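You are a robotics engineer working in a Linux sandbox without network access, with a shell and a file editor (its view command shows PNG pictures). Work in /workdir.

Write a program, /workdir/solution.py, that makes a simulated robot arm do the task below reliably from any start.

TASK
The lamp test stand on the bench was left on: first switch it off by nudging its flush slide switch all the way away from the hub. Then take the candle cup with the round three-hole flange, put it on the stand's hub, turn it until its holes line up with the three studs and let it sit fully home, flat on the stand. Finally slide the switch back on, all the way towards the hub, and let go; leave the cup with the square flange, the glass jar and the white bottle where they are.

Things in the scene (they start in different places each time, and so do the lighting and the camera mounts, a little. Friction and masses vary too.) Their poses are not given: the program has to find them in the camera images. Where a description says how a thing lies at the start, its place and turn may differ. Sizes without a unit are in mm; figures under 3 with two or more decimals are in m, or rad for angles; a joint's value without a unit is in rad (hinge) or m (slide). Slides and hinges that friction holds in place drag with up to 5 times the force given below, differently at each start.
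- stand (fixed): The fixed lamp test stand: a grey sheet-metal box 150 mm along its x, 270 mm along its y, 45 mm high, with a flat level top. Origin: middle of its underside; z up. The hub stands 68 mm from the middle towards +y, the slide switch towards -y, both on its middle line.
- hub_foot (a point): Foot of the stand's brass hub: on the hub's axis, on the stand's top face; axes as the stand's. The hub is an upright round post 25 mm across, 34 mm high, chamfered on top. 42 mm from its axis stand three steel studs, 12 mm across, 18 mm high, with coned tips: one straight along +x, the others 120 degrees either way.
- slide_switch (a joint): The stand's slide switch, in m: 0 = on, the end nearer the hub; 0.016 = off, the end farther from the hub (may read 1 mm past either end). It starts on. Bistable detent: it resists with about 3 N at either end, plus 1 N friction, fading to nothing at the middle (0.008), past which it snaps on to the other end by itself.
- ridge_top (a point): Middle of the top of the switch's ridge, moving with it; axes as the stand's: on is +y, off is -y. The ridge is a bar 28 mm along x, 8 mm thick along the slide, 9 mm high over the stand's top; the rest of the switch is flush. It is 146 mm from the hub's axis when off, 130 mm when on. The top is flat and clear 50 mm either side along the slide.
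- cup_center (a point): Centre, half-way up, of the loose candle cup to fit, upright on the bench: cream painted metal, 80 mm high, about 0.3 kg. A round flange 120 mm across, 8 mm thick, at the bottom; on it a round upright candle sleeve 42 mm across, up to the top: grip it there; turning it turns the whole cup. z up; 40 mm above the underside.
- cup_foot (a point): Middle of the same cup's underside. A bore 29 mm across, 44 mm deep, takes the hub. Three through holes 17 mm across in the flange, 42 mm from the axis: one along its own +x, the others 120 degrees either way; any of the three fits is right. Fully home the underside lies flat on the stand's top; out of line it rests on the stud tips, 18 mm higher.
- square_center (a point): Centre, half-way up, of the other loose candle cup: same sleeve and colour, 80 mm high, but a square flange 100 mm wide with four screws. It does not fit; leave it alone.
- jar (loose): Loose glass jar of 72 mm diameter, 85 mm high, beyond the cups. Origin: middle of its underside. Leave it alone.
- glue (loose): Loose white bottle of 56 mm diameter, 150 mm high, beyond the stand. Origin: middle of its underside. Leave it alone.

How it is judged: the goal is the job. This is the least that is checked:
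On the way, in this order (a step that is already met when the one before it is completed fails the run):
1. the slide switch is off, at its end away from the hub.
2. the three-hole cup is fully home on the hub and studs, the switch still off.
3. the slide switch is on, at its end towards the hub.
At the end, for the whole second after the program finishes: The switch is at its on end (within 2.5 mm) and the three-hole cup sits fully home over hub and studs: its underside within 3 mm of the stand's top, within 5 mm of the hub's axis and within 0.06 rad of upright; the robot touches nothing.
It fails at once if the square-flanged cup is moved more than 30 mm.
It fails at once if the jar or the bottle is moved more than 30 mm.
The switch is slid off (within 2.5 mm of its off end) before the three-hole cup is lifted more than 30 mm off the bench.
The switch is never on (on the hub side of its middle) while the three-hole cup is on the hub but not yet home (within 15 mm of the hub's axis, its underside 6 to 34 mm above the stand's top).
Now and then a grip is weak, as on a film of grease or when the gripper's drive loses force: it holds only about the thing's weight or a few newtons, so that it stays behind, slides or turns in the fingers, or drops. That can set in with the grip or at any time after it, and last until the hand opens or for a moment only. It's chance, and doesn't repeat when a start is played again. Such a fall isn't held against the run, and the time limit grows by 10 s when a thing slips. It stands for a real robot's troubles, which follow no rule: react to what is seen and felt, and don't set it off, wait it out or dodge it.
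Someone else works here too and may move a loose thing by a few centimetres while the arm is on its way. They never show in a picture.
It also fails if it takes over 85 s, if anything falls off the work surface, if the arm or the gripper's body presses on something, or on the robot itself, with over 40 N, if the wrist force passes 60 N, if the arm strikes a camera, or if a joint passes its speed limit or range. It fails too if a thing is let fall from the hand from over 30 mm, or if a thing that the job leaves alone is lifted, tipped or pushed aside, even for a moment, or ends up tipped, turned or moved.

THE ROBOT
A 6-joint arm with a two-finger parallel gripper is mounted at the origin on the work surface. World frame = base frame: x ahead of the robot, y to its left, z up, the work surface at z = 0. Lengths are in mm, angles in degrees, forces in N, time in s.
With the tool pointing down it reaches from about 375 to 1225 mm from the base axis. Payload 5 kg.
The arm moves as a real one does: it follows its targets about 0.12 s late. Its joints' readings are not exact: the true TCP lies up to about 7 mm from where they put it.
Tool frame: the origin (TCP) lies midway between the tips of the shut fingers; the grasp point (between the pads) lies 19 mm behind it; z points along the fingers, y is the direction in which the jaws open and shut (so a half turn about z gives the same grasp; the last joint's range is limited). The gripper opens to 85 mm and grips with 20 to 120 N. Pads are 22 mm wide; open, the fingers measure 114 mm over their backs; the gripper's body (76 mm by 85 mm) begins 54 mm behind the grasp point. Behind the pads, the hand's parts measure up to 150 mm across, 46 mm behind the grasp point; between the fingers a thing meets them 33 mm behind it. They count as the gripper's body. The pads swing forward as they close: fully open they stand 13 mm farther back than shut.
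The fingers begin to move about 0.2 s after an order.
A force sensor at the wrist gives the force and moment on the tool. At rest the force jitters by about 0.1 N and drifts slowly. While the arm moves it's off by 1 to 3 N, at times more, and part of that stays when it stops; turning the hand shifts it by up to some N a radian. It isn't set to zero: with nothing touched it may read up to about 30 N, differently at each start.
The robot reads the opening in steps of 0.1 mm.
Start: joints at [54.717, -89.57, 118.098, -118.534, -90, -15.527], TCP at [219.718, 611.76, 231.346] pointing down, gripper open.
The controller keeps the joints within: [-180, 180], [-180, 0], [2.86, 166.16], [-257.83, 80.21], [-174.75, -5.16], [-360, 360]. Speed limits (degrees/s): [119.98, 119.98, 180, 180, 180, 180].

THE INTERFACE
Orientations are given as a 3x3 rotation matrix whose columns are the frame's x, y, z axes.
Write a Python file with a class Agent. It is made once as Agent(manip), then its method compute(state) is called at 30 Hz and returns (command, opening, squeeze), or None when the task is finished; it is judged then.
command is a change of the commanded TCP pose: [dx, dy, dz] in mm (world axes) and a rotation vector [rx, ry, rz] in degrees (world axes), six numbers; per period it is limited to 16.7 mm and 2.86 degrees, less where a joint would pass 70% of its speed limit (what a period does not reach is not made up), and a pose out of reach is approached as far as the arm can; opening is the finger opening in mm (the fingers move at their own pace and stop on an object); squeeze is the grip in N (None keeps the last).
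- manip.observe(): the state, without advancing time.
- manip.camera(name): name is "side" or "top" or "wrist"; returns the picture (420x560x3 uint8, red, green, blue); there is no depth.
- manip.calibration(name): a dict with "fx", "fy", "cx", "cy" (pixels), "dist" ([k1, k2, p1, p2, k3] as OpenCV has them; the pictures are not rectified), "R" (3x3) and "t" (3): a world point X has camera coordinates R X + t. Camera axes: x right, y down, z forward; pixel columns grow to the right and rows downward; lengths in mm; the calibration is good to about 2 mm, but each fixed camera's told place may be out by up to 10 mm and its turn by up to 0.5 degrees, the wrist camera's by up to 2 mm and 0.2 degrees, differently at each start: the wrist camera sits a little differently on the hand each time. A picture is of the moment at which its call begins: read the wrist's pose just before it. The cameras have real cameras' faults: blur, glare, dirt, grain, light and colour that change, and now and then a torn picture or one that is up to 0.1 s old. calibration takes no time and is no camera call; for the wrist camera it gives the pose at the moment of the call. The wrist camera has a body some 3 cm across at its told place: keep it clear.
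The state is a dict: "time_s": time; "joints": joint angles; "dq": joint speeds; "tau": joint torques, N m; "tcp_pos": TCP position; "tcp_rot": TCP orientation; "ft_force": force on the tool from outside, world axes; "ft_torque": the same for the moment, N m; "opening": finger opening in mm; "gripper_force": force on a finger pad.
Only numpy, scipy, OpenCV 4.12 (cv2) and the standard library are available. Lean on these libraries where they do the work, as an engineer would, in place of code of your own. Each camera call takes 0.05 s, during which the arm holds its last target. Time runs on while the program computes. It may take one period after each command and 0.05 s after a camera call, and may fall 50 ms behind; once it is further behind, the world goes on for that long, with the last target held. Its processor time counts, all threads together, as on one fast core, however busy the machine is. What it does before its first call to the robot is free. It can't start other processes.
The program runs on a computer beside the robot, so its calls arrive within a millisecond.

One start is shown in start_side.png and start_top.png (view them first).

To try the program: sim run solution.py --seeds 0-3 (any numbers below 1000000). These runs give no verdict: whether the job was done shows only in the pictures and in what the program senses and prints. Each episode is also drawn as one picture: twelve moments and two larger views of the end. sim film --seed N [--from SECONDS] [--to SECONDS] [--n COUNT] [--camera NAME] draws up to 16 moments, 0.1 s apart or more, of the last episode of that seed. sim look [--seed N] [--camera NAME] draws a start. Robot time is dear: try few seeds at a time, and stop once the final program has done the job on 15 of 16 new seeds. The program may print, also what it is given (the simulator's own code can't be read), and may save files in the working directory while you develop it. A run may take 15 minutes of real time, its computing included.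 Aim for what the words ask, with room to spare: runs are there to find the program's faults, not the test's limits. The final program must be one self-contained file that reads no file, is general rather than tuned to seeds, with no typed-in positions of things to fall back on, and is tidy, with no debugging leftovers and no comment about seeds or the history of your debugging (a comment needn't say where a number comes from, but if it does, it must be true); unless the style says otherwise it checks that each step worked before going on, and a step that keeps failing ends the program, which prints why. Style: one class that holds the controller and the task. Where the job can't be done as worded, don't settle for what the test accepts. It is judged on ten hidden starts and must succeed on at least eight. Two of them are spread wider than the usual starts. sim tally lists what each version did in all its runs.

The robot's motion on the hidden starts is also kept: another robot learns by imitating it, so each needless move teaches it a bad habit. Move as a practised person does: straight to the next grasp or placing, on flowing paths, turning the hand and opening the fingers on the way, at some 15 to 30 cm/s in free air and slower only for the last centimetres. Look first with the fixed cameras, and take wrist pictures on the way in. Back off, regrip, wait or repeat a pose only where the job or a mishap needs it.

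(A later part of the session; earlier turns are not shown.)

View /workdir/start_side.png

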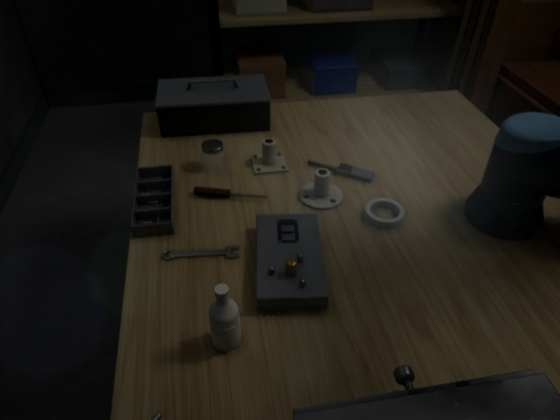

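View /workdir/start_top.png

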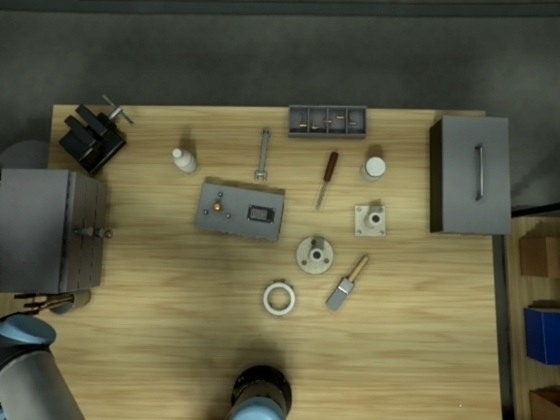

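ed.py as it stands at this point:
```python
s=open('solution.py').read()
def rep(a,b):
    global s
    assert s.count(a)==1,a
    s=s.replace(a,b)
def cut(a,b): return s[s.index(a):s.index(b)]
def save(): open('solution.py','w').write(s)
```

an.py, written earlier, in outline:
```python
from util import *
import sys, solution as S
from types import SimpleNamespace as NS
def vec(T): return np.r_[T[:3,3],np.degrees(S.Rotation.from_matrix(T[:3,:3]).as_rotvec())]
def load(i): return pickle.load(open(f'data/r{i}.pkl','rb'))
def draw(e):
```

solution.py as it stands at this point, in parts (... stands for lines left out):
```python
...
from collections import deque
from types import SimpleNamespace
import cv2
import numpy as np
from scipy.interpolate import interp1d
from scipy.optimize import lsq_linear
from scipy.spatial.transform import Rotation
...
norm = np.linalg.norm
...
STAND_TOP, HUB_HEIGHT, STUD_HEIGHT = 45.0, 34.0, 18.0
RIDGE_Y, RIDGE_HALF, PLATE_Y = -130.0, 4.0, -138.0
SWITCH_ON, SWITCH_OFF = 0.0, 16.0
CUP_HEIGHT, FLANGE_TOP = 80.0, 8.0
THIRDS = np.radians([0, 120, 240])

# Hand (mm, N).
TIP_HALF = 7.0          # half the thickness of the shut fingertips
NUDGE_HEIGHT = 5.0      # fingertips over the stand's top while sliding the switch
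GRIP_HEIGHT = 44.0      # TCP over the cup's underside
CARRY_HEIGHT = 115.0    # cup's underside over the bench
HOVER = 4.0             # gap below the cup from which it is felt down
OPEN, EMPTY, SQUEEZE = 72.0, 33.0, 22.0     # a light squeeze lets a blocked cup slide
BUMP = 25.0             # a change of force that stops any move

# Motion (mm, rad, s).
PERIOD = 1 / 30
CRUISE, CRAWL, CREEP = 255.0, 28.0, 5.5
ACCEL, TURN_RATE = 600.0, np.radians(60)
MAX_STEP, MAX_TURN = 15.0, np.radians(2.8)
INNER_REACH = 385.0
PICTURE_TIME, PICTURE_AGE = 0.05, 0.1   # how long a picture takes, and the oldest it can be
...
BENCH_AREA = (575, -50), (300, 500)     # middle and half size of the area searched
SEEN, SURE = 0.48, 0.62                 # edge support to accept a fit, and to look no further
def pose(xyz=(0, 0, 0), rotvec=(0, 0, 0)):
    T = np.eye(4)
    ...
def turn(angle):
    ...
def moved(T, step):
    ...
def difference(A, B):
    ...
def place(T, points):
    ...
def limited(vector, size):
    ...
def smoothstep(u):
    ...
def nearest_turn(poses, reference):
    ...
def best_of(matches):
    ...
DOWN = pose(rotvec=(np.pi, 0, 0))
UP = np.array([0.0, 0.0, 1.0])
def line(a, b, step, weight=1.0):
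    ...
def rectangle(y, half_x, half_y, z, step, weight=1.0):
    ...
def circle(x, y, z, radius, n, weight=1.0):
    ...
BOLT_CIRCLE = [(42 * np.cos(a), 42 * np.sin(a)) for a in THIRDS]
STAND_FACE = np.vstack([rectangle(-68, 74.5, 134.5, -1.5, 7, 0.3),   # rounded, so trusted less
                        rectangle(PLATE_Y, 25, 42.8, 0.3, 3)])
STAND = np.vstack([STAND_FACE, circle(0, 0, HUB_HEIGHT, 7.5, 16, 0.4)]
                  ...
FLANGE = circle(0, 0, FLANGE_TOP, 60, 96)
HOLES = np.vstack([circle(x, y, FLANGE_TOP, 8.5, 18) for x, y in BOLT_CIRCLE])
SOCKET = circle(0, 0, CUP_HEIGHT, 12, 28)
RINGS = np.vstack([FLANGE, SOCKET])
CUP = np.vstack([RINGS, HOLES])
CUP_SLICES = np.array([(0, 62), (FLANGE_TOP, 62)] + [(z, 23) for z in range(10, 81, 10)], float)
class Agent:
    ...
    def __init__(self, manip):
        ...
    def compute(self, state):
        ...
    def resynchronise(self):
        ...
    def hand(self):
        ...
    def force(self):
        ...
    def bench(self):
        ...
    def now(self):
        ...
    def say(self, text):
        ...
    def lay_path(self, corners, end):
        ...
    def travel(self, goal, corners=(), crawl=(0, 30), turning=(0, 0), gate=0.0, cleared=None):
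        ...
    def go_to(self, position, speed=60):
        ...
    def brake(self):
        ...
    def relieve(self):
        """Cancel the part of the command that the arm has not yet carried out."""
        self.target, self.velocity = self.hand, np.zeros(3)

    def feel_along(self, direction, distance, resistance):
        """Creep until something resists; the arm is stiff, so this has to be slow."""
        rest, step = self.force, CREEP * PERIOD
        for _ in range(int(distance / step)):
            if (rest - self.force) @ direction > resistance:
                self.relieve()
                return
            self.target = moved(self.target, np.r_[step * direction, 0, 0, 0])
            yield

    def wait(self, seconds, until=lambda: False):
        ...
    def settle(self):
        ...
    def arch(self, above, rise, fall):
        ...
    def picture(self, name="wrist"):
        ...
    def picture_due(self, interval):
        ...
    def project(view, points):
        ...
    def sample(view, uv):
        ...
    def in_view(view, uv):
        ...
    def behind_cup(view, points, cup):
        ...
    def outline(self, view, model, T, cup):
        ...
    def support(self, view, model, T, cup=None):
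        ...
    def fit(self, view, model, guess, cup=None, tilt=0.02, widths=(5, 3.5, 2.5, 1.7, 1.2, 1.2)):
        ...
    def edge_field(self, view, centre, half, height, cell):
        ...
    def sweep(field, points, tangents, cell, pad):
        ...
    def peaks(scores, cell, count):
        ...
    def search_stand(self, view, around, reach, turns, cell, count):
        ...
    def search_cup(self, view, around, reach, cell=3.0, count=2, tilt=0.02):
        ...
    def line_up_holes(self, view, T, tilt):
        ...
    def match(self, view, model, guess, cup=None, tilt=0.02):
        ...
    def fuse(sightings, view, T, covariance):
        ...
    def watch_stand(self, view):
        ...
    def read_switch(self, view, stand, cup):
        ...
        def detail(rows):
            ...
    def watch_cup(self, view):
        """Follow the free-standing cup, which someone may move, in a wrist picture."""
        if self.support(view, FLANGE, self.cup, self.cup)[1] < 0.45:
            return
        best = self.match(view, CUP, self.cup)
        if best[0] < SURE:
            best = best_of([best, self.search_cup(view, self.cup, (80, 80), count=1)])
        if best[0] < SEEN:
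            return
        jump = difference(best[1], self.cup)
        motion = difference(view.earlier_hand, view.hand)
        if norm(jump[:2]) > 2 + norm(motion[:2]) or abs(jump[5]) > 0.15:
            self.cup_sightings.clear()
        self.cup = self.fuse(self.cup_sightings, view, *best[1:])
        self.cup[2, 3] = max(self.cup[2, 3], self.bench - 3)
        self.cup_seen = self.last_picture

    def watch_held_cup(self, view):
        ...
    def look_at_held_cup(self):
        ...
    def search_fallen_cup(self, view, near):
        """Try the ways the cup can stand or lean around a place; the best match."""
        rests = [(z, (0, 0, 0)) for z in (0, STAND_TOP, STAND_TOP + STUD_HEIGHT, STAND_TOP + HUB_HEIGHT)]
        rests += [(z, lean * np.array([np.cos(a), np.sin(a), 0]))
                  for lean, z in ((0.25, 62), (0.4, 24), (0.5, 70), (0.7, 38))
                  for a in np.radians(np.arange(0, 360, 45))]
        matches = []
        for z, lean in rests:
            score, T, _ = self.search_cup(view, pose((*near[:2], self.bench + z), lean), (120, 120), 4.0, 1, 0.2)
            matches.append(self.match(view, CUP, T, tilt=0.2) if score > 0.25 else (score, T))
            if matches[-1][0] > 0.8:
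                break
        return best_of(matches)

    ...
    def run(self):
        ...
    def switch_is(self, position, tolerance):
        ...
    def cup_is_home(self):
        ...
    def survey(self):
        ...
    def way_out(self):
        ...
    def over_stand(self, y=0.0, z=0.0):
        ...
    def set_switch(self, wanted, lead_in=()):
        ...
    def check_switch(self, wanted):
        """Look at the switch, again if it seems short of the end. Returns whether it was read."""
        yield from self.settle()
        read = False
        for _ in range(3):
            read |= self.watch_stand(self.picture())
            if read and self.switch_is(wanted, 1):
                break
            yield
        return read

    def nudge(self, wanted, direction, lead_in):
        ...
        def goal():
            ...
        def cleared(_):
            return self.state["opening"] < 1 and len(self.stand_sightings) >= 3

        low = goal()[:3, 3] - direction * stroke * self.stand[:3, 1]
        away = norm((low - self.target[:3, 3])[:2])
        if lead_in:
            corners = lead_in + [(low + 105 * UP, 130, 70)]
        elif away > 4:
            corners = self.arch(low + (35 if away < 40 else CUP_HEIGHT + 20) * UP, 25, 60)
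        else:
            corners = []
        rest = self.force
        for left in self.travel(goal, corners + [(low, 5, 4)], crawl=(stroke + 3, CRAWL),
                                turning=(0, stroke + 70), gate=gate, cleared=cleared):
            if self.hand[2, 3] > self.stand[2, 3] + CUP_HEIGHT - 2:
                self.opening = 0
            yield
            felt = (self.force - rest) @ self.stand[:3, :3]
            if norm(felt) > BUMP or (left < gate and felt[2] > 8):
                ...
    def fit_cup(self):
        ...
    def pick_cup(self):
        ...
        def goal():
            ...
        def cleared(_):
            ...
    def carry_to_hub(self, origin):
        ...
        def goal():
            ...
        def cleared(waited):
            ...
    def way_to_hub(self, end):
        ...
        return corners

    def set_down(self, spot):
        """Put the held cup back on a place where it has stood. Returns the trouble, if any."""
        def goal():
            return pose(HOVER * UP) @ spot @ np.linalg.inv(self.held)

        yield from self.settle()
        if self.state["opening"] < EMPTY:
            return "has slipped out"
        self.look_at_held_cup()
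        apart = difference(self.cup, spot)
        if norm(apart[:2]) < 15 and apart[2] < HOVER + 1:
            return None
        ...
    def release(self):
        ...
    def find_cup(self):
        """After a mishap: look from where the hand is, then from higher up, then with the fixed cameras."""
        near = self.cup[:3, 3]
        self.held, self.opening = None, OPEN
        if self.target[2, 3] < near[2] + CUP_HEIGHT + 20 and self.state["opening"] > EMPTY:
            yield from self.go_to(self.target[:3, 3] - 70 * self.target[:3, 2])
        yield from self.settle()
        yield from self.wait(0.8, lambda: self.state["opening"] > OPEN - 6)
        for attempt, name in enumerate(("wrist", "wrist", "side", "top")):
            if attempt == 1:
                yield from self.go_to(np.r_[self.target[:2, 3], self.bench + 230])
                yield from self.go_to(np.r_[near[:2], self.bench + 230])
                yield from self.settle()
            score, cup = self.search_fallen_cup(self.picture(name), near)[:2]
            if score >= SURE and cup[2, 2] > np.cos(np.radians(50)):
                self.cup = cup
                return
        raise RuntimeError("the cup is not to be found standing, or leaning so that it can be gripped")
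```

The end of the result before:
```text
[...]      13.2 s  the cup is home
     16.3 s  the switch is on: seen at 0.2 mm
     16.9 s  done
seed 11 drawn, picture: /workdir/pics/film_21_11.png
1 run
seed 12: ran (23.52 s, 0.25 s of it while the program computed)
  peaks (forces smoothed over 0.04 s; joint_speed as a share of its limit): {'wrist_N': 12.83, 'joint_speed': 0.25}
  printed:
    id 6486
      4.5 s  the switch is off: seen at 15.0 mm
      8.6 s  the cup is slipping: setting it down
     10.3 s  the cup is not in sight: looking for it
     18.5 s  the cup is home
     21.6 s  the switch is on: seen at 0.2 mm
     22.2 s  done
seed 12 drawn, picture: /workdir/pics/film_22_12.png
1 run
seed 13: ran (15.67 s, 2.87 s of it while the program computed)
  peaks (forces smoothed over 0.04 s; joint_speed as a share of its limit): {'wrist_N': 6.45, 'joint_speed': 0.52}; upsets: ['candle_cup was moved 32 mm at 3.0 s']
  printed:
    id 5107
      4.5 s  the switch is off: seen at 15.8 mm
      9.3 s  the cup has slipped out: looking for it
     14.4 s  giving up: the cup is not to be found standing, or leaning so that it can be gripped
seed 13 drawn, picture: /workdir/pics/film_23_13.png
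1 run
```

```bash
cd /workdir; python3 an.py 8139 11.4 12.3 | grep ms$; python3 an.py 6486 7.6 11 | cut -c1-170 | awk '($1>7&&$1<13&&!/ms$/) || (/ms$/ && NR%3==0)'; cp v.png v2.png; python3 an.py 5107 | tail -8 | cut -c1-170
```

View /workdir/pics/film_23_13.png

```text
11.41 [584.87 231.22 114.12] [584.79 231.13 118.18] [0. 0. 0.] 41.4 22.9 1ms
11.44 [584.87 231.22 113.18] [584.8  231.13 117.26] [-0.18 -0.24 -0.  ] 41.4 22.9 1ms
11.47 [584.87 231.22 112.25] [584.81 231.12 116.34] [0.11 0.   0.13] 41.4 22.9 1ms
11.51 [584.87 231.22 111.32] [584.82 231.13 115.42] [ 0.37 -0.16  0.4 ] 41.4 22.9 2ms
11.54 [584.87 231.22 110.38] [584.83 231.13 114.5 ] [0.17 0.32 0.5 ] 41.4 22.9 1ms
11.57 [584.87 231.22 109.45] [584.84 231.12 113.57] [ 0.3  -0.06  0.63] 41.4 22.9 1ms
11.61 [584.87 231.23 108.52] [584.84 231.12 112.64] [ 0.63 -0.33  0.7 ] 41.4 22.9 1ms
11.64 [584.85 231.13 112.38] [584.85 231.12 111.71] [-0.36 -2.77  9.34] 41.4 23.8 20ms
11.72 [585.63 231.12 111.61] [585.64 231.12 110.94] [-15.85  -3.62  37.54] 41.5 26.1 28ms
11.81 [585.23 231.04 112.13] [585.24 231.04 111.47] [ 0.31 -1.54 -0.98] 41.4 22.9 27ms
11.89 [585.23 231.05 113.47] [585.31 231.   111.58] [ 0.75 -0.53 -0.92] 41.4 22.9 2ms
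11.93 [585.22 231.05 115.47] [585.32 230.99 111.62] [ 1.13 -0.16 -2.5 ] 41.4 22.8 2ms
11.96 [585.21 231.05 118.13] [585.2  230.96 111.83] [ 1.92 -0.03 -3.19] 41.4 22.8 2ms
11.99 [585.2  231.06 121.47] [585.14 230.94 112.5 ] [ 2.33 -0.15 -3.45] 41.4 22.8 3ms
12.03 [585.17 231.07 129.19] [585.1  230.93 113.68] [ 2.77  0.04 -3.39] 41.4 22.8 3ms
12.06 [585.15 231.08 135.53] [585.07 230.93 115.49] [ 2.81  0.58 -4.07] 41.4 22.8 37ms
12.14 [585.14 231.09 138.62] [585.17 230.97 123.17] [ 0.98  1.02 -0.2 ] 41.4 23.0 3ms
12.18 [585.13 231.09 141.02] [585.08 231.02 126.2 ] [-0.05  1.04 -1.41] 41.4 22.9 4ms
12.21 [585.13 231.1  142.88] [584.96 231.04 129.51] [ 0.09 -0.12 -1.06] 41.4 22.9 4ms
12.24 [585.12 231.11 144.35] [584.97 231.07 132.87] [-0.57  0.37 -0.45] 41.4 22.9 2ms
12.28 [585.12 231.12 143.55] [585.04 231.08 135.96] [-0.1  -0.3  -0.47] 41.4 22.9 2ms
 8.10 held 0.98 [ -0.45  -1.03 -44.56  -0.11   0.16   0.31] hand [ 632.14 -270.04   51.08] prev [ -0.11   0.07 -44.12   0.01   0.01   0.45] 
 8.25 held 0.99 [ -0.41  -0.96 -44.74  -0.08   0.17   0.25] hand [ 631.61 -269.65   56.09] prev [ -0.45  -1.03 -44.56  -0.11   0.16   0.31] 
 8.33 held 0.98 [ -2.05   0.18 -56.75  -0.1   -0.22   0.38] hand [ 632.06 -269.96   63.54] prev [ -0.43  -1.   -44.65  -0.09   0.17   0.28] 
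 8.68 held 0.98 [ -2.59   0.34 -79.83  -0.07   0.1    0.41] hand [ 632.22 -270.07   86.48] prev [ -2.05   0.18 -56.75  -0.1   -0.22   0.38] 
 9.03 cup 0.98 [ 630.8  -270.07    6.65   -0.42   -0.69   -4.67] hand [ 632.07 -269.97   86.88] prev [ 630.73 -270.03    6.62   -0.42   -0.67   -4.68] 
 9.22 cup 0.98 [ 630.81 -270.09    6.55   -0.47   -0.73   -4.64] hand [ 632.08 -269.97   86.88] prev [ 630.8  -270.07    6.65   -0.42   -0.69   -4.67] 
11.20 cup 0.98 [ 630.97 -270.3     6.51   -0.56   -0.77   -4.63] hand [ 631.3 -269.6  156.3] prev [ 630.81 -270.09    6.55   -0.47   -0.73   -4.64] 
11.38 cup 0.98 [ 630.98 -270.3     6.5    -0.54   -0.75   -4.63] hand [ 631.06 -269.53  155.68] prev [ 630.97 -270.3     6.52   -0.55   -0.77   -4.63] 
11.57 cup 0.98 [ 630.96 -270.27    6.5    -0.52   -0.77   -4.64] hand [ 629.78 -269.2   141.63] prev [ 630.98 -270.3     6.5    -0.54   -0.75   -4.63] 
12.88 held 0.98 [ -0.32  -0.81 -44.22   0.08   0.13  -0.16] hand [ 630.48 -269.91   50.7 ] prev [ -0.11   0.08 -44.13   0.01   0.01  -0.  ] 
7.67 [ 632.07 -269.97   50.87] [ 632.   -269.92   52.46] [-0.51 -0.06 -0.97] 72.0 0.0 1ms
7.77 [ 632.07 -269.97   50.87] [ 632.   -269.92   51.15] [-0.15  0.05 -0.93] 72.0 0.0 1ms
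7.87 [ 632.07 -269.97   50.87] [ 632.05 -269.96   50.91] [-0.16  0.34 -0.75] 63.8 0.0 1ms
7.97 [ 632.07 -269.97   50.87] [ 632.07 -269.97   50.87] [-0.17  0.23 -0.69] 49.1 0.0 1ms
8.07 [ 632.07 -269.97   54.75] [ 632.18 -270.07   51.01] [ 0.32 -0.29 -0.06] 41.4 23.2 2ms
8.22 [ 632.07 -269.97   68.23] [ 631.72 -269.72   53.95] [-0.14  1.13 -6.52] 41.4 22.8 3ms
8.42 [ 632.07 -269.97   85.09] [ 632.08 -269.98   71.66] [0.05 0.25 0.33] 45.0 0.0 2ms
8.52 [ 632.07 -269.97   86.88] [ 632.15 -270.02   80.4 ] [-0.42 -0.08 -0.71] 45.0 0.0 0ms
8.62 [ 632.07 -269.97   86.88] [ 632.29 -270.11   85.5 ] [-0.46  0.35 -0.46] 45.0 0.0 1ms
8.77 [ 632.07 -269.97   86.88] [ 632.15 -270.03   86.82] [-0.33  0.23 -0.9 ] 45.0 0.0 1ms
8.87 [ 632.07 -269.97   86.88] [ 632.09 -269.98   86.87] [-0.44  0.25 -1.05] 45.0 0.0 1ms
8.97 [ 632.07 -269.97   86.88] [ 632.08 -269.97   86.88] [-0.56  0.34 -0.73] 45.0 0.0 1ms
9.12 [ 632.07 -269.97   86.88] [ 632.08 -269.97   86.88] [-0.28  0.35 -0.72] 60.6 0.0 3ms
9.22 [ 632.07 -269.97   86.85] [ 632.08 -269.97   86.88] [-0.41  0.35 -0.76] 71.8 0.0 26ms
9.37 [ 632.07 -269.97   86.81] [ 632.08 -269.97   86.87] [-0.4   0.38 -1.03] 72.0 0.0 2ms
9.47 [ 632.07 -269.97   86.79] [ 632.07 -269.97   86.83] [-0.36  0.35 -0.71] 72.0 0.0 2ms
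9.57 [ 632.07 -269.97   86.78] [ 632.07 -269.97   86.8 ] [-0.37  0.35 -0.93] 72.0 0.0 2ms
9.67 [ 632.07 -269.97   86.78] [ 632.07 -269.97   86.79] [-0.38  0.15 -0.92] 72.0 0.0 1ms
9.77 [ 632.07 -269.97   86.78] [ 632.07 -269.97   86.78] [-0.35  0.29 -0.9 ] 72.0 0.0 2ms
9.87 [ 632.07 -269.97   86.78] [ 632.08 -269.97   86.78] [-0.29  0.35 -0.79] 72.0 0.0 2ms
9.97 [ 632.07 -269.97   86.78] [ 632.07 -269.97   86.78] [-0.31  0.53 -0.69] 72.0 0.0 2ms
10.07 [ 632.07 -269.97   86.78] [ 632.08 -269.97   86.78] [-0.47  0.27 -1.02] 72.0 0.0 2ms
10.17 [ 632.07 -269.97   86.78] [ 632.08 -269.97   86.78] [-0.2   0.06 -0.88] 72.0 0.0 2ms
10.27 [ 632.07 -269.97   86.78] [ 632.07 -269.97   86.77] [-0.11  0.27 -0.68] 72.0 0.0 2ms
10.37 [ 632.02 -269.95   90.78] [ 632.06 -269.96   86.86] [-0.21  0.   -1.07] 72.0 0.0 1ms
10.47 [ 631.89 -269.88  100.78] [ 631.9  -269.87   89.07] [ 0.06  0.64 -1.45] 72.0 0.0 1ms
10.57 [ 631.69 -269.78  116.32] [ 631.75 -269.78   96.24] [ 0.54  0.47 -1.74] 72.0 0.0 1ms
10.67 [ 631.51 -269.69  130.86] [ 631.66 -269.76  108.9 ] [-0.66  0.18 -0.6 ] 72.0 0.0 2ms
10.77 [ 631.36 -269.61  142.21] [ 631.68 -269.8   123.54] [-0.06 -0.43 -0.77] 72.0 0.0 1ms
10.87 [ 631.26 -269.56  150.49] [ 631.6  -269.76  136.27] [-0.28  0.81 -0.46] 72.0 0.0 1ms
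10.97 [ 631.19 -269.53  155.52] [ 631.48 -269.7   146.09] [ 0.03  0.61 -0.11] 72.0 0.0 1ms
 8.26 held 0.93 [ -2.06  -1.91 -49.83   0.08  -0.09   0.93] hand [502.64 -37.29 168.66] prev [ -2.    -1.95 -49.97   0.09  -0.13   0.95] 
 8.57 held 0.96 [ -2.21  -1.96 -52.15   0.02  -0.04   0.75] hand [501.63  42.67 169.26] prev [ -2.03  -1.93 -49.9    0.08  -0.11   0.94] 
 8.66 held 0.25 [ 11.13   0.72 -90.4    0.23  -6.4    8.27] hand [501.43  61.28 169.4 ] prev [ -2.21  -1.96 -52.15   0.02  -0.04   0.75] 
 8.97 held 0.23 [ -5.1   -3.89 -55.27  -1.12  -0.51   1.07] hand [500.85 131.34 171.23] prev [ -2.21  -1.96 -52.15   0.02  -0.04   0.75] 
 9.96 cup 0.30 [484.71 138.71  12.68  14.88 -14.09  19.26] hand [499.78 198.53 171.67] prev [499.42 129.   119.07  -0.45  -0.95  -0.61] 
12.23 cup 0.32 [494.26 130.9   79.12  12.87  28.1  -32.71] hand [499.26 129.47 234.49] prev [499.42 129.   119.07  -0.45  -0.95  -0.61] 
12.88 cup 0.42 [432.88 151.7   27.68  -7.87 -18.71 -36.38] hand [499.25 129.13 234.49] prev [499.42 129.   119.07  -0.45  -0.95  -0.61] 
13.64 cup 0.40 [439.8  150.35  42.01  32.84  15.46 -31.68] hand [499.24 129.13 234.48] prev [499.42 129.   119.07  -0.45  -0.95  -0.61]
```

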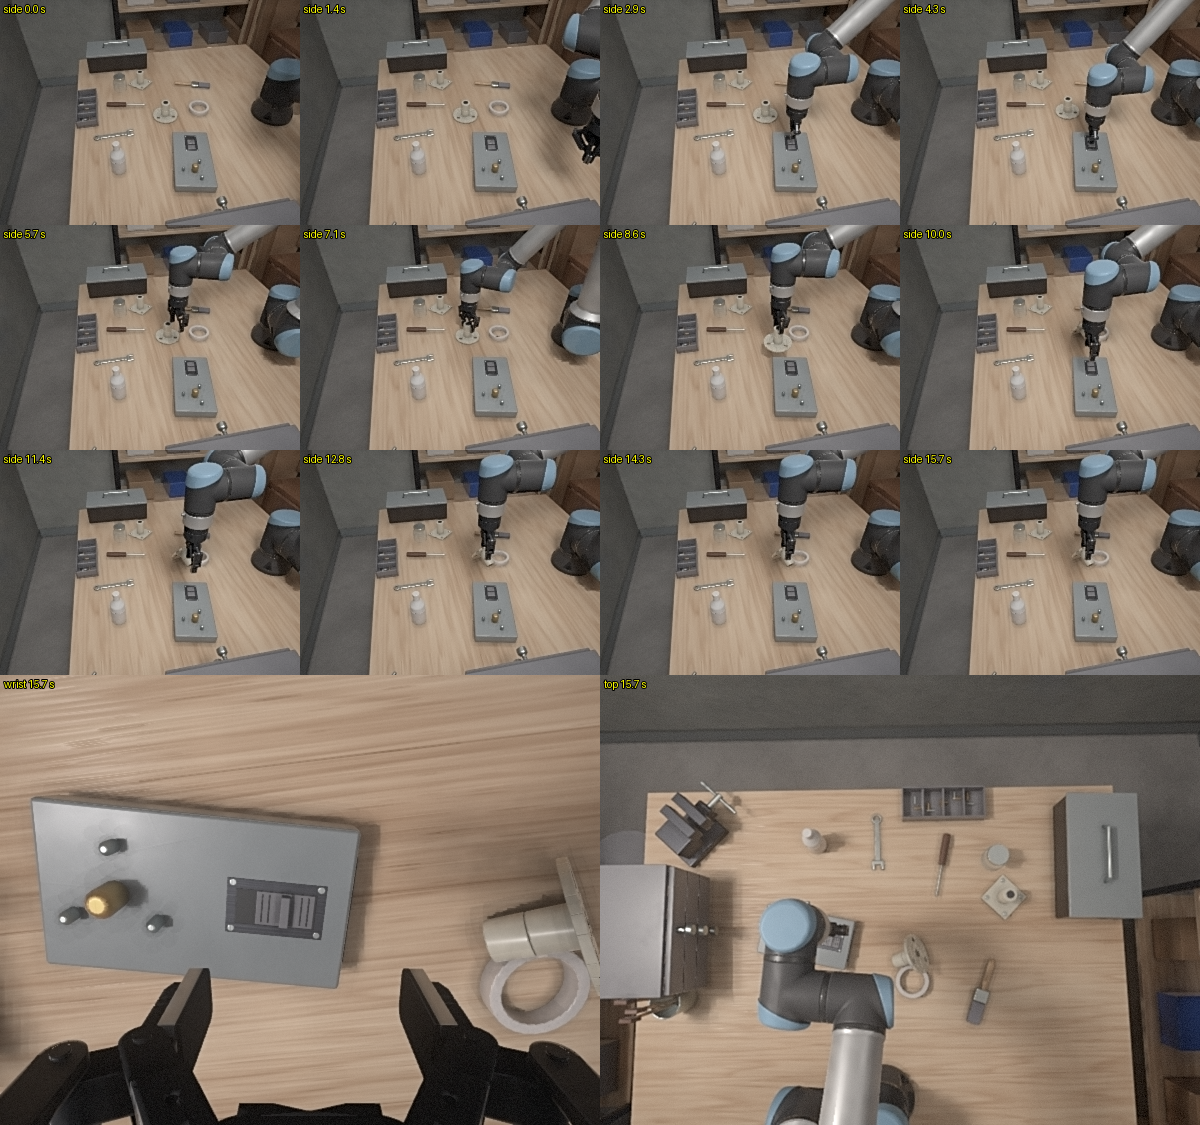

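```bash
cd /workdir; python3 - <<'E'
import ed
from ed import *
rep("""        self.target, self.velocity = self.hand, np.zeros(3)
""","""        self.target, self.velocity = self.hand, np.zeros(3)
        yield from self.wait(0.15)
""")
ed.s=ed.s.replace("self.relieve()","yield from self.relieve()")
rep("self.cup, self.cup)[1] < 0.45:","self.cup, self.cup)[1] < 0.3:")
rep(cut("        if self.target[2, 3] < near[2]","        yield from self.settle()\n        yield from self.wait(0.8, lambda: self.state[\"opening\"] > OPEN - 6)"),"")
rep("(120, 120), 4.0","(140, 140), 4.0")
rep("CARRY_HEIGHT = 115.0","CARRY_HEIGHT = 112.0")
save()
E
mk(){ (cat solution.py hook.py; echo "MODE='$2';ARG=$3;DUR=$4"; cat inj.py) > $1; }
mk i1.py drop 260 0.16; mk i2.py drop 160 0.16; mk i3.py drop 110 0.16;  mk i4.py drop 500 0.16
sim run i1.py --seeds 10; sim run i2.py --seeds 11; sim run i3.py --seeds 12; sim run i4.py --seeds 9
```

```text
seed 10: ran (21.04 s, 0.23 s of it while the program computed)
  peaks (forces smoothed over 0.04 s; joint_speed as a share of its limit): {'wrist_N': 9.94, 'joint_speed': 0.3}
  printed:
    id 8139
      4.8 s  the switch is off: seen at 15.5 mm
      8.4 s  the cup is slipping: setting it down
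      8.5 s  the cup has slipped out: looking for it
     16.1 s  the cup is home
     19.1 s  the switch is on: seen at 0.0 mm
     19.7 s  done
seed 10 drawn, picture: /workdir/pics/film_24_10.png
1 run
seed 11: ran (20.92 s, 0.32 s of it while the program computed)
  peaks (forces smoothed over 0.04 s; joint_speed as a share of its limit): {'wrist_N': 10.52, 'joint_speed': 0.28}
  printed:
    id 234
      4.9 s  the switch is off: seen at 15.5 mm
      9.9 s  the cup has slipped out: looking for it
     15.9 s  the cup is home
     19.0 s  the switch is on: seen at 0.2 mm
     19.6 s  done
seed 11 drawn, picture: /workdir/pics/film_25_11.png
1 run
seed 12: ran (23.02 s, 0.67 s of it while the program computed)
  peaks (forces smoothed over 0.04 s; joint_speed as a share of its limit): {'wrist_N': 7.55, 'joint_speed': 0.41}
  printed:
    id 6486
      4.6 s  the switch is off: seen at 15.0 mm
     11.4 s  the cup has slipped out: looking for it
     18.1 s  the cup is home
     21.1 s  the switch is on: seen at 0.2 mm
     21.7 s  done
seed 12 drawn, picture: /workdir/pics/film_26_12.png
1 run
seed 9: ran (28.11 s, 1.36 s of it while the program computed)
  peaks (forces smoothed over 0.04 s; joint_speed as a share of its limit): {'wrist_N': 9.7, 'joint_speed': 0.37}; upsets: ['candle_cup was moved 22 mm at 7.0 s']
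  printed:
    id 3885
      4.9 s  the switch is off: seen at 15.8 mm
     11.2 s  the cup has slipped out: looking for it
     20.0 s  the cup is blocked: lining it up again
     23.1 s  the cup is home
     26.2 s  the switch is on: seen at 0.2 mm
     26.8 s  done
seed 9 drawn, picture: /workdir/pics/film_27_9.png
1 run
```

```bash
cd /workdir; for i in 8139 234 6486; do echo $i; python3 an.py $i | awk '$1>8.3&&$2=="cup"' | cut -c1-110; done;  python3 an.py 3885 19.2 20.1 | awk '$1>10.5&&$1<23.2' | cut -c1-190; python3 -c "
from an import *
o=[]
for i,t in (('8139',8.5),('234',9.9),('6486',11.4),('3885',11.2)):
    E=[e for e in load(i)[1] if e['kind']=='cup' and e['t']>t]; o+=[draw(e) for e in E[:2]]
sheet(o)"
```

View /workdir/v.png

```text
8139
 9.21 cup 0.96 [ 435.41 -221.17    3.09   -0.25   -0.59  -52.88] hand [ 435.09 -221.36  102.87] prev [ 435.17 
 9.39 cup 0.96 [ 435.41 -221.16    3.08   -0.25   -0.58  -52.89] hand [ 435.1  -221.36  102.87] prev [ 435.41 
 9.57 cup 0.96 [ 435.41 -221.17    3.11   -0.25   -0.58  -52.88] hand [ 435.1  -221.36  102.86] prev [ 435.41 
16.06 cup 0.98 [586.02 231.57  48.94   0.36  -1.64 -17.72] hand [585.75 231.2   93.55] prev [585.85 231.47  49
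234
10.55 cup 0.98 [583.9  104.52  49.85  -0.02  -0.69 -30.67] hand [583.95 178.33 159.4 ] prev [575.8  139.63 106
10.73 cup 0.98 [583.8  104.43  50.89  -0.01  -0.67 -30.67] hand [583.84 178.22 160.52] prev [583.9  104.52  49
10.92 cup 0.98 [584.02 104.33  50.09  -0.02  -0.73 -30.63] hand [583.71 174.05 174.2 ] prev [583.8  104.43  50
11.10 cup 0.97 [583.65  93.36  53.33   0.12  -1.   -31.47] hand [583.76 151.05 188.56] prev [583.88 104.42  50
11.28 cup 0.98 [583.71 103.96  50.07  -0.18  -0.76 -30.77] hand [583.26 120.89 182.95] prev [583.89 104.32  50
15.90 cup 0.99 [587.79 193.98  49.66  -0.14  -0.75 -24.01] hand [588.84 195.33  95.06] prev [587.79 193.84  50
6486
12.07 cup 0.96 [565.42 307.44  79.6   28.69  -0.61 -13.98] hand [567.05 321.51 157.86] prev [565.88 308.92 104
12.52 cup 0.97 [565.4  307.42  79.55  28.66  -0.61 -13.96] hand [567.02 321.5  157.96] prev [565.42 307.44  79
12.70 cup 0.97 [565.4  307.01  82.52  28.63  -0.6  -13.95] hand [566.75 320.77 166.18] prev [565.4  307.42  79
12.88 cup 0.97 [565.46 307.09  79.83  28.66  -0.53 -14.02] hand [565.7  311.53 188.73] prev [565.45 307.37  79
13.07 cup 0.98 [565.6  306.4   79.74  28.61  -0.65 -14.04] hand [562.46 287.67 201.04] prev [565.44 307.33  79
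13.25 cup 0.95 [565.33 305.51  79.04  28.37  -0.69 -13.93] hand [559.03 264.18 197.56] prev [565.48 307.16  79
18.00 cup 0.99 [567.83 323.22  51.51   0.11  -0.85 -16.31] hand [567.76 324.14  96.53] prev [568.02 323.05  51
10.53 held 0.70 [ -1.44  -2.05 -40.42  -0.07   0.94   0.9 ] hand [ 579.91 -216.55  157.8 ] prev [ -1.44  -2.37 -40.93  -0.35   0.63   1.28] 
10.64 held 0.74 [ -1.42  -2.09 -40.41  -0.14   0.89   0.99] hand [ 579.88 -187.05  157.61] prev [ -1.44  -2.21 -40.68  -0.21   0.79   1.09] 
10.72 held 0.68 [ -3.79  -0.88 -77.25  -0.18   1.2    0.5 ] hand [ 580.03 -168.42  157.77] prev [ -1.43  -2.15 -40.54  -0.18   0.84   1.04] 
10.84 held 0.22 [ -4.62  -4.23 -61.98  -4.13   6.37  -8.57] hand [ 579.91 -146.63  158.05] prev [ -3.79  -0.88 -77.25  -0.18   1.2    0.5 ] 
11.82 cup 0.66 [ 581.39 -115.15   53.03  -10.94   52.9   -37.42] hand [580.18 -78.82 180.07] prev [ 577.53 -146.54   80.73   -0.05    0.09  -19.3 ] 
14.03 cup 0.69 [ 581.43 -116.08   53.24  -17.99   44.39  -31.22] hand [ 577.56 -146.06  234.79] prev [ 577.53 -146.54   80.73   -0.05    0.09  -19.3 ] 
14.69 cup 0.64 [ 581.46 -115.97   53.19  -18.35   44.24  -31.03] hand [ 577.65 -146.43  234.74] prev [ 581.46 -116.07   53.39  -18.19   44.36  -31.16] 
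14.88 cup 0.69 [ 584.18 -115.08   51.28  -18.38   44.38  -31.39] hand [ 584.11 -144.14  229.68] prev [ 581.46 -115.97   53.19  -18.35   44.24  -31.03] 
15.06 cup 0.70 [ 583.87 -114.18   47.61  -18.22   45.33  -32.17] hand [ 603.49 -136.64  213.5 ] prev [ 581.65 -115.93   53.13  -18.36   44.31  -31.2 ] 
15.24 cup 0.79 [ 581.62 -114.84   50.58  -18.18   43.76  -31.78] hand [ 624.41 -128.55  196.02] prev [ 581.38 -115.92   52.77  -18.29   44.41  -31.41] 
15.43 cup 0.85 [ 581.32 -114.3    49.02  -17.51   43.68  -32.86] hand [ 640.21 -122.43  182.91] prev [ 581.46 -115.51   51.94  -18.27   44.28  -31.53] 
15.61 cup 0.87 [ 581.69 -113.91   49.22  -17.75   42.67  -32.58] hand [ 653.62 -116.78  169.52] prev [ 581.36 -115.27   51.13  -18.16   44.21  -31.75] 
15.79 cup 0.87 [ 583.11 -113.82   50.76  -18.6    42.72  -32.37] hand [ 663.35 -111.11  150.54] prev [ 581.25 -114.98   50.74  -18.08   43.99  -31.89] 
17.07 held 0.54 [  1.45   0.45 -42.85   0.34   0.39  -0.82] hand [ 613.58 -111.58   81.17] prev [ -0.04  -0.   -44.08  -0.     0.01  -0.72] 
17.32 held 0.43 [  2.1    0.4  -42.56   0.37  -0.04   0.22] hand [ 613.26 -111.45   96.35] prev [  1.45   0.45 -42.85   0.34   0.39  -0.82] 
17.57 held 0.77 [  2.73   0.51 -42.25   0.42  -1.22  -1.09] hand [ 612.72 -101.06  137.53] prev [  1.45   0.45 -42.85   0.34   0.39  -0.82] 
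18.02 held 0.67 [  3.36   0.88 -41.86   0.46  -1.9   -1.21] hand [602.89  -2.51 158.78] prev [  2.73   0.51 -42.25   0.42  -1.22  -1.09] 
18.48 held 0.83 [  2.3    0.3  -44.91   0.39  -1.36  -0.56] hand [592.46  97.32 158.54] prev [  3.04   0.7  -42.06   0.44  -1.56  -1.15] 
18.48 stand 0.82 [580.82 240.98  49.1   -0.35  -0.78  14.46] hand [592.46  97.32 158.54] prev [580.59 240.6   49.8   -0.22  -1.01  14.44] (False, 16.0)
18.73 held 0.87 [  1.9    0.41 -45.98   0.14   0.02  -0.77] hand [586.65 157.94 159.51] prev [  2.3    0.3  -44.91   0.39  -1.36  -0.56] 
18.73 stand 0.72 [580.68 241.5   49.16  -0.3   -0.92  14.55] hand [586.65 157.94 159.51] prev [580.82 240.59  49.68  -0.24  -0.99  14.44] (False, 16.0)
18.98 held 0.93 [  1.74   0.58 -43.92   0.1    1.11  -1.07] hand [581.27 209.98 157.25] prev [  1.9    0.41 -45.98   0.14   0.02  -0.77] 
18.98 stand 0.85 [581.52 241.5   50.78   0.03  -1.26  14.36] hand [581.27 209.98 157.25] prev [580.84 240.64  49.64  -0.26  -0.96  14.44] (True, np.float64(16.0))
19.23 held 0.89 [  1.53   0.48 -43.94   0.22   1.32  -1.  ] hand [578.32 235.53 146.57] prev [  1.74   0.58 -43.92   0.1    1.11  -1.07] 
19.23 stand 0.54 [583.34 241.04  48.11   0.22  -2.15  14.63] hand [578.32 235.53 146.57] prev [580.97 240.71  49.85  -0.21  -0.99  14.42] (False, np.float64(16.0))
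19.98 held 0.85 [  1.87   0.69 -45.19  -0.19   1.54  -0.53] hand [577.58 240.29 121.45] prev [  1.63   0.53 -43.93   0.16   1.22  -1.03] 
20.23 held 0.95 [  0.65   0.21 -43.87   1.79   5.5   -0.35] hand [577.65 239.74 126.22] prev [  1.87   0.69 -45.19  -0.19   1.54  -0.53] 
20.23 stand 0.91 [581.32 241.82  50.89  -0.26  -1.02  14.44] hand [577.65 239.74 126.22] prev [581.25 240.6   49.7   -0.18  -1.07  14.41] (True, np.float64(16.0))
20.48 held 0.93 [  0.91   0.24 -43.63   1.83   5.71  -0.37] hand [577.7  239.3  142.85] prev [  0.65   0.21 -43.87   1.79   5.5   -0.35] 
20.48 stand 0.92 [581.75 241.73  53.93  -0.16  -1.02  14.38] hand [577.7  239.3  142.85] prev [581.21 241.06  49.95  -0.14  -1.11  14.41] (True, np.float64(16.0))
22.69 held 0.98 [  0.7    0.31 -43.68   1.88   5.92  -0.4 ] hand [574.67 241.49  94.23] prev [  0.78   0.22 -43.75   1.81   5.61  -0.36] 
23.01 cup 0.98 [580.59 241.76  50.96   0.07  -0.91  14.48] hand [574.76 241.41  94.3 ] prev [580.61 241.76  50.92  -0.02  -0.93  14.39] 
19.23 [577.86 239.63 134.76] [578.32 235.53 146.57] [0. 0. 0.] 41.6 25.4 32ms
19.31 [577.88 239.62 133.22] [577.76 238.37 141.07] [1.51 0.45 0.07] 41.6 25.3 3ms
19.34 [577.9  239.61 131.8 ] [577.66 238.88 139.28] [1.87 0.73 0.41] 41.6 25.3 2ms
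19.38 [577.92 239.6  130.52] [577.67 239.19 137.49] [ 1.39  0.16 -0.03] 41.6 25.3 1ms
19.41 [577.94 239.59 129.36] [577.67 239.36 135.74] [ 1.43  0.11 -0.25] 41.6 25.3 2ms
19.44 [577.95 239.59 128.3 ] [577.65 239.46 134.08] [ 1.24  0.5  -0.59] 41.6 25.3 1ms
19.48 [577.96 239.59 127.33] [577.64 239.51 132.56] [ 1.89  0.15 -0.  ] 41.6 25.3 2ms
19.51 [577.97 239.58 126.39] [577.65 239.53 131.19] [ 1.94  0.44 -0.38] 41.6 25.3 1ms
19.54 [577.97 239.58 125.44] [577.66 239.54 129.94] [ 1.68 -0.3  -0.85] 41.6 25.3 1ms
19.57 [577.97 239.58 124.51] [577.68 239.55 128.79] [ 1.23 -0.32 -0.39] 41.6 25.3 1ms
19.61 [577.98 239.58 123.57] [577.7  239.56 127.73] [ 0.72 -0.01 -0.33] 41.6 25.3 1ms
19.64 [577.98 239.58 122.63] [577.71 239.56 126.71] [ 0.89  0.13 -0.07] 41.6 25.3 1ms
19.68 [577.98 239.58 121.7 ] [577.73 239.56 125.74] [ 1.58  0.4  -0.2 ] 41.6 25.3 1ms
19.71 [577.98 239.58 120.76] [577.75 239.56 124.78] [ 1.31  0.38 -0.1 ] 41.6 25.5 1ms
19.74 [577.98 239.58 119.83] [577.82 239.6  123.89] [1.67 2.3  3.65] 41.6 26.7 1ms
19.77 [577.98 239.58 118.89] [577.96 239.73 123.09] [1.24 5.57 6.11] 41.6 28.3 1ms
19.81 [578.12 239.91 122.34] [578.12 239.91 122.34] [0.62 8.43 9.27] 41.6 30.1 1ms
19.84 [578.12 239.91 122.34] [578.14 240.06 121.52] [0.45 9.56 1.69] 41.6 29.3 1ms
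19.88 [578.12 239.91 122.34] [577.79 240.14 120.87] [-0.53  9.15 -0.97] 41.6 29.3 1ms
19.91 [578.12 239.91 122.34] [577.56 240.21 120.87] [-0.09  8.09 -1.94] 41.6 28.8 1ms
19.94 [578.12 239.91 122.34] [577.52 240.25 121.14] [-0.05  7.7  -1.23] 41.6 28.6 2ms
19.98 [578.1  239.89 123.01] [577.58 240.29 121.45] [-0.08  7.63 -0.86] 41.6 28.3 22ms
20.06 [578.07 239.84 124.34] [577.7  240.3  121.89] [ 0.52  6.55 -1.42] 41.6 28.1 4ms
20.09 [578.03 239.77 126.34] [577.68 240.28 122.03] [ 0.17  6.41 -1.53] 41.6 28.0 3ms
```

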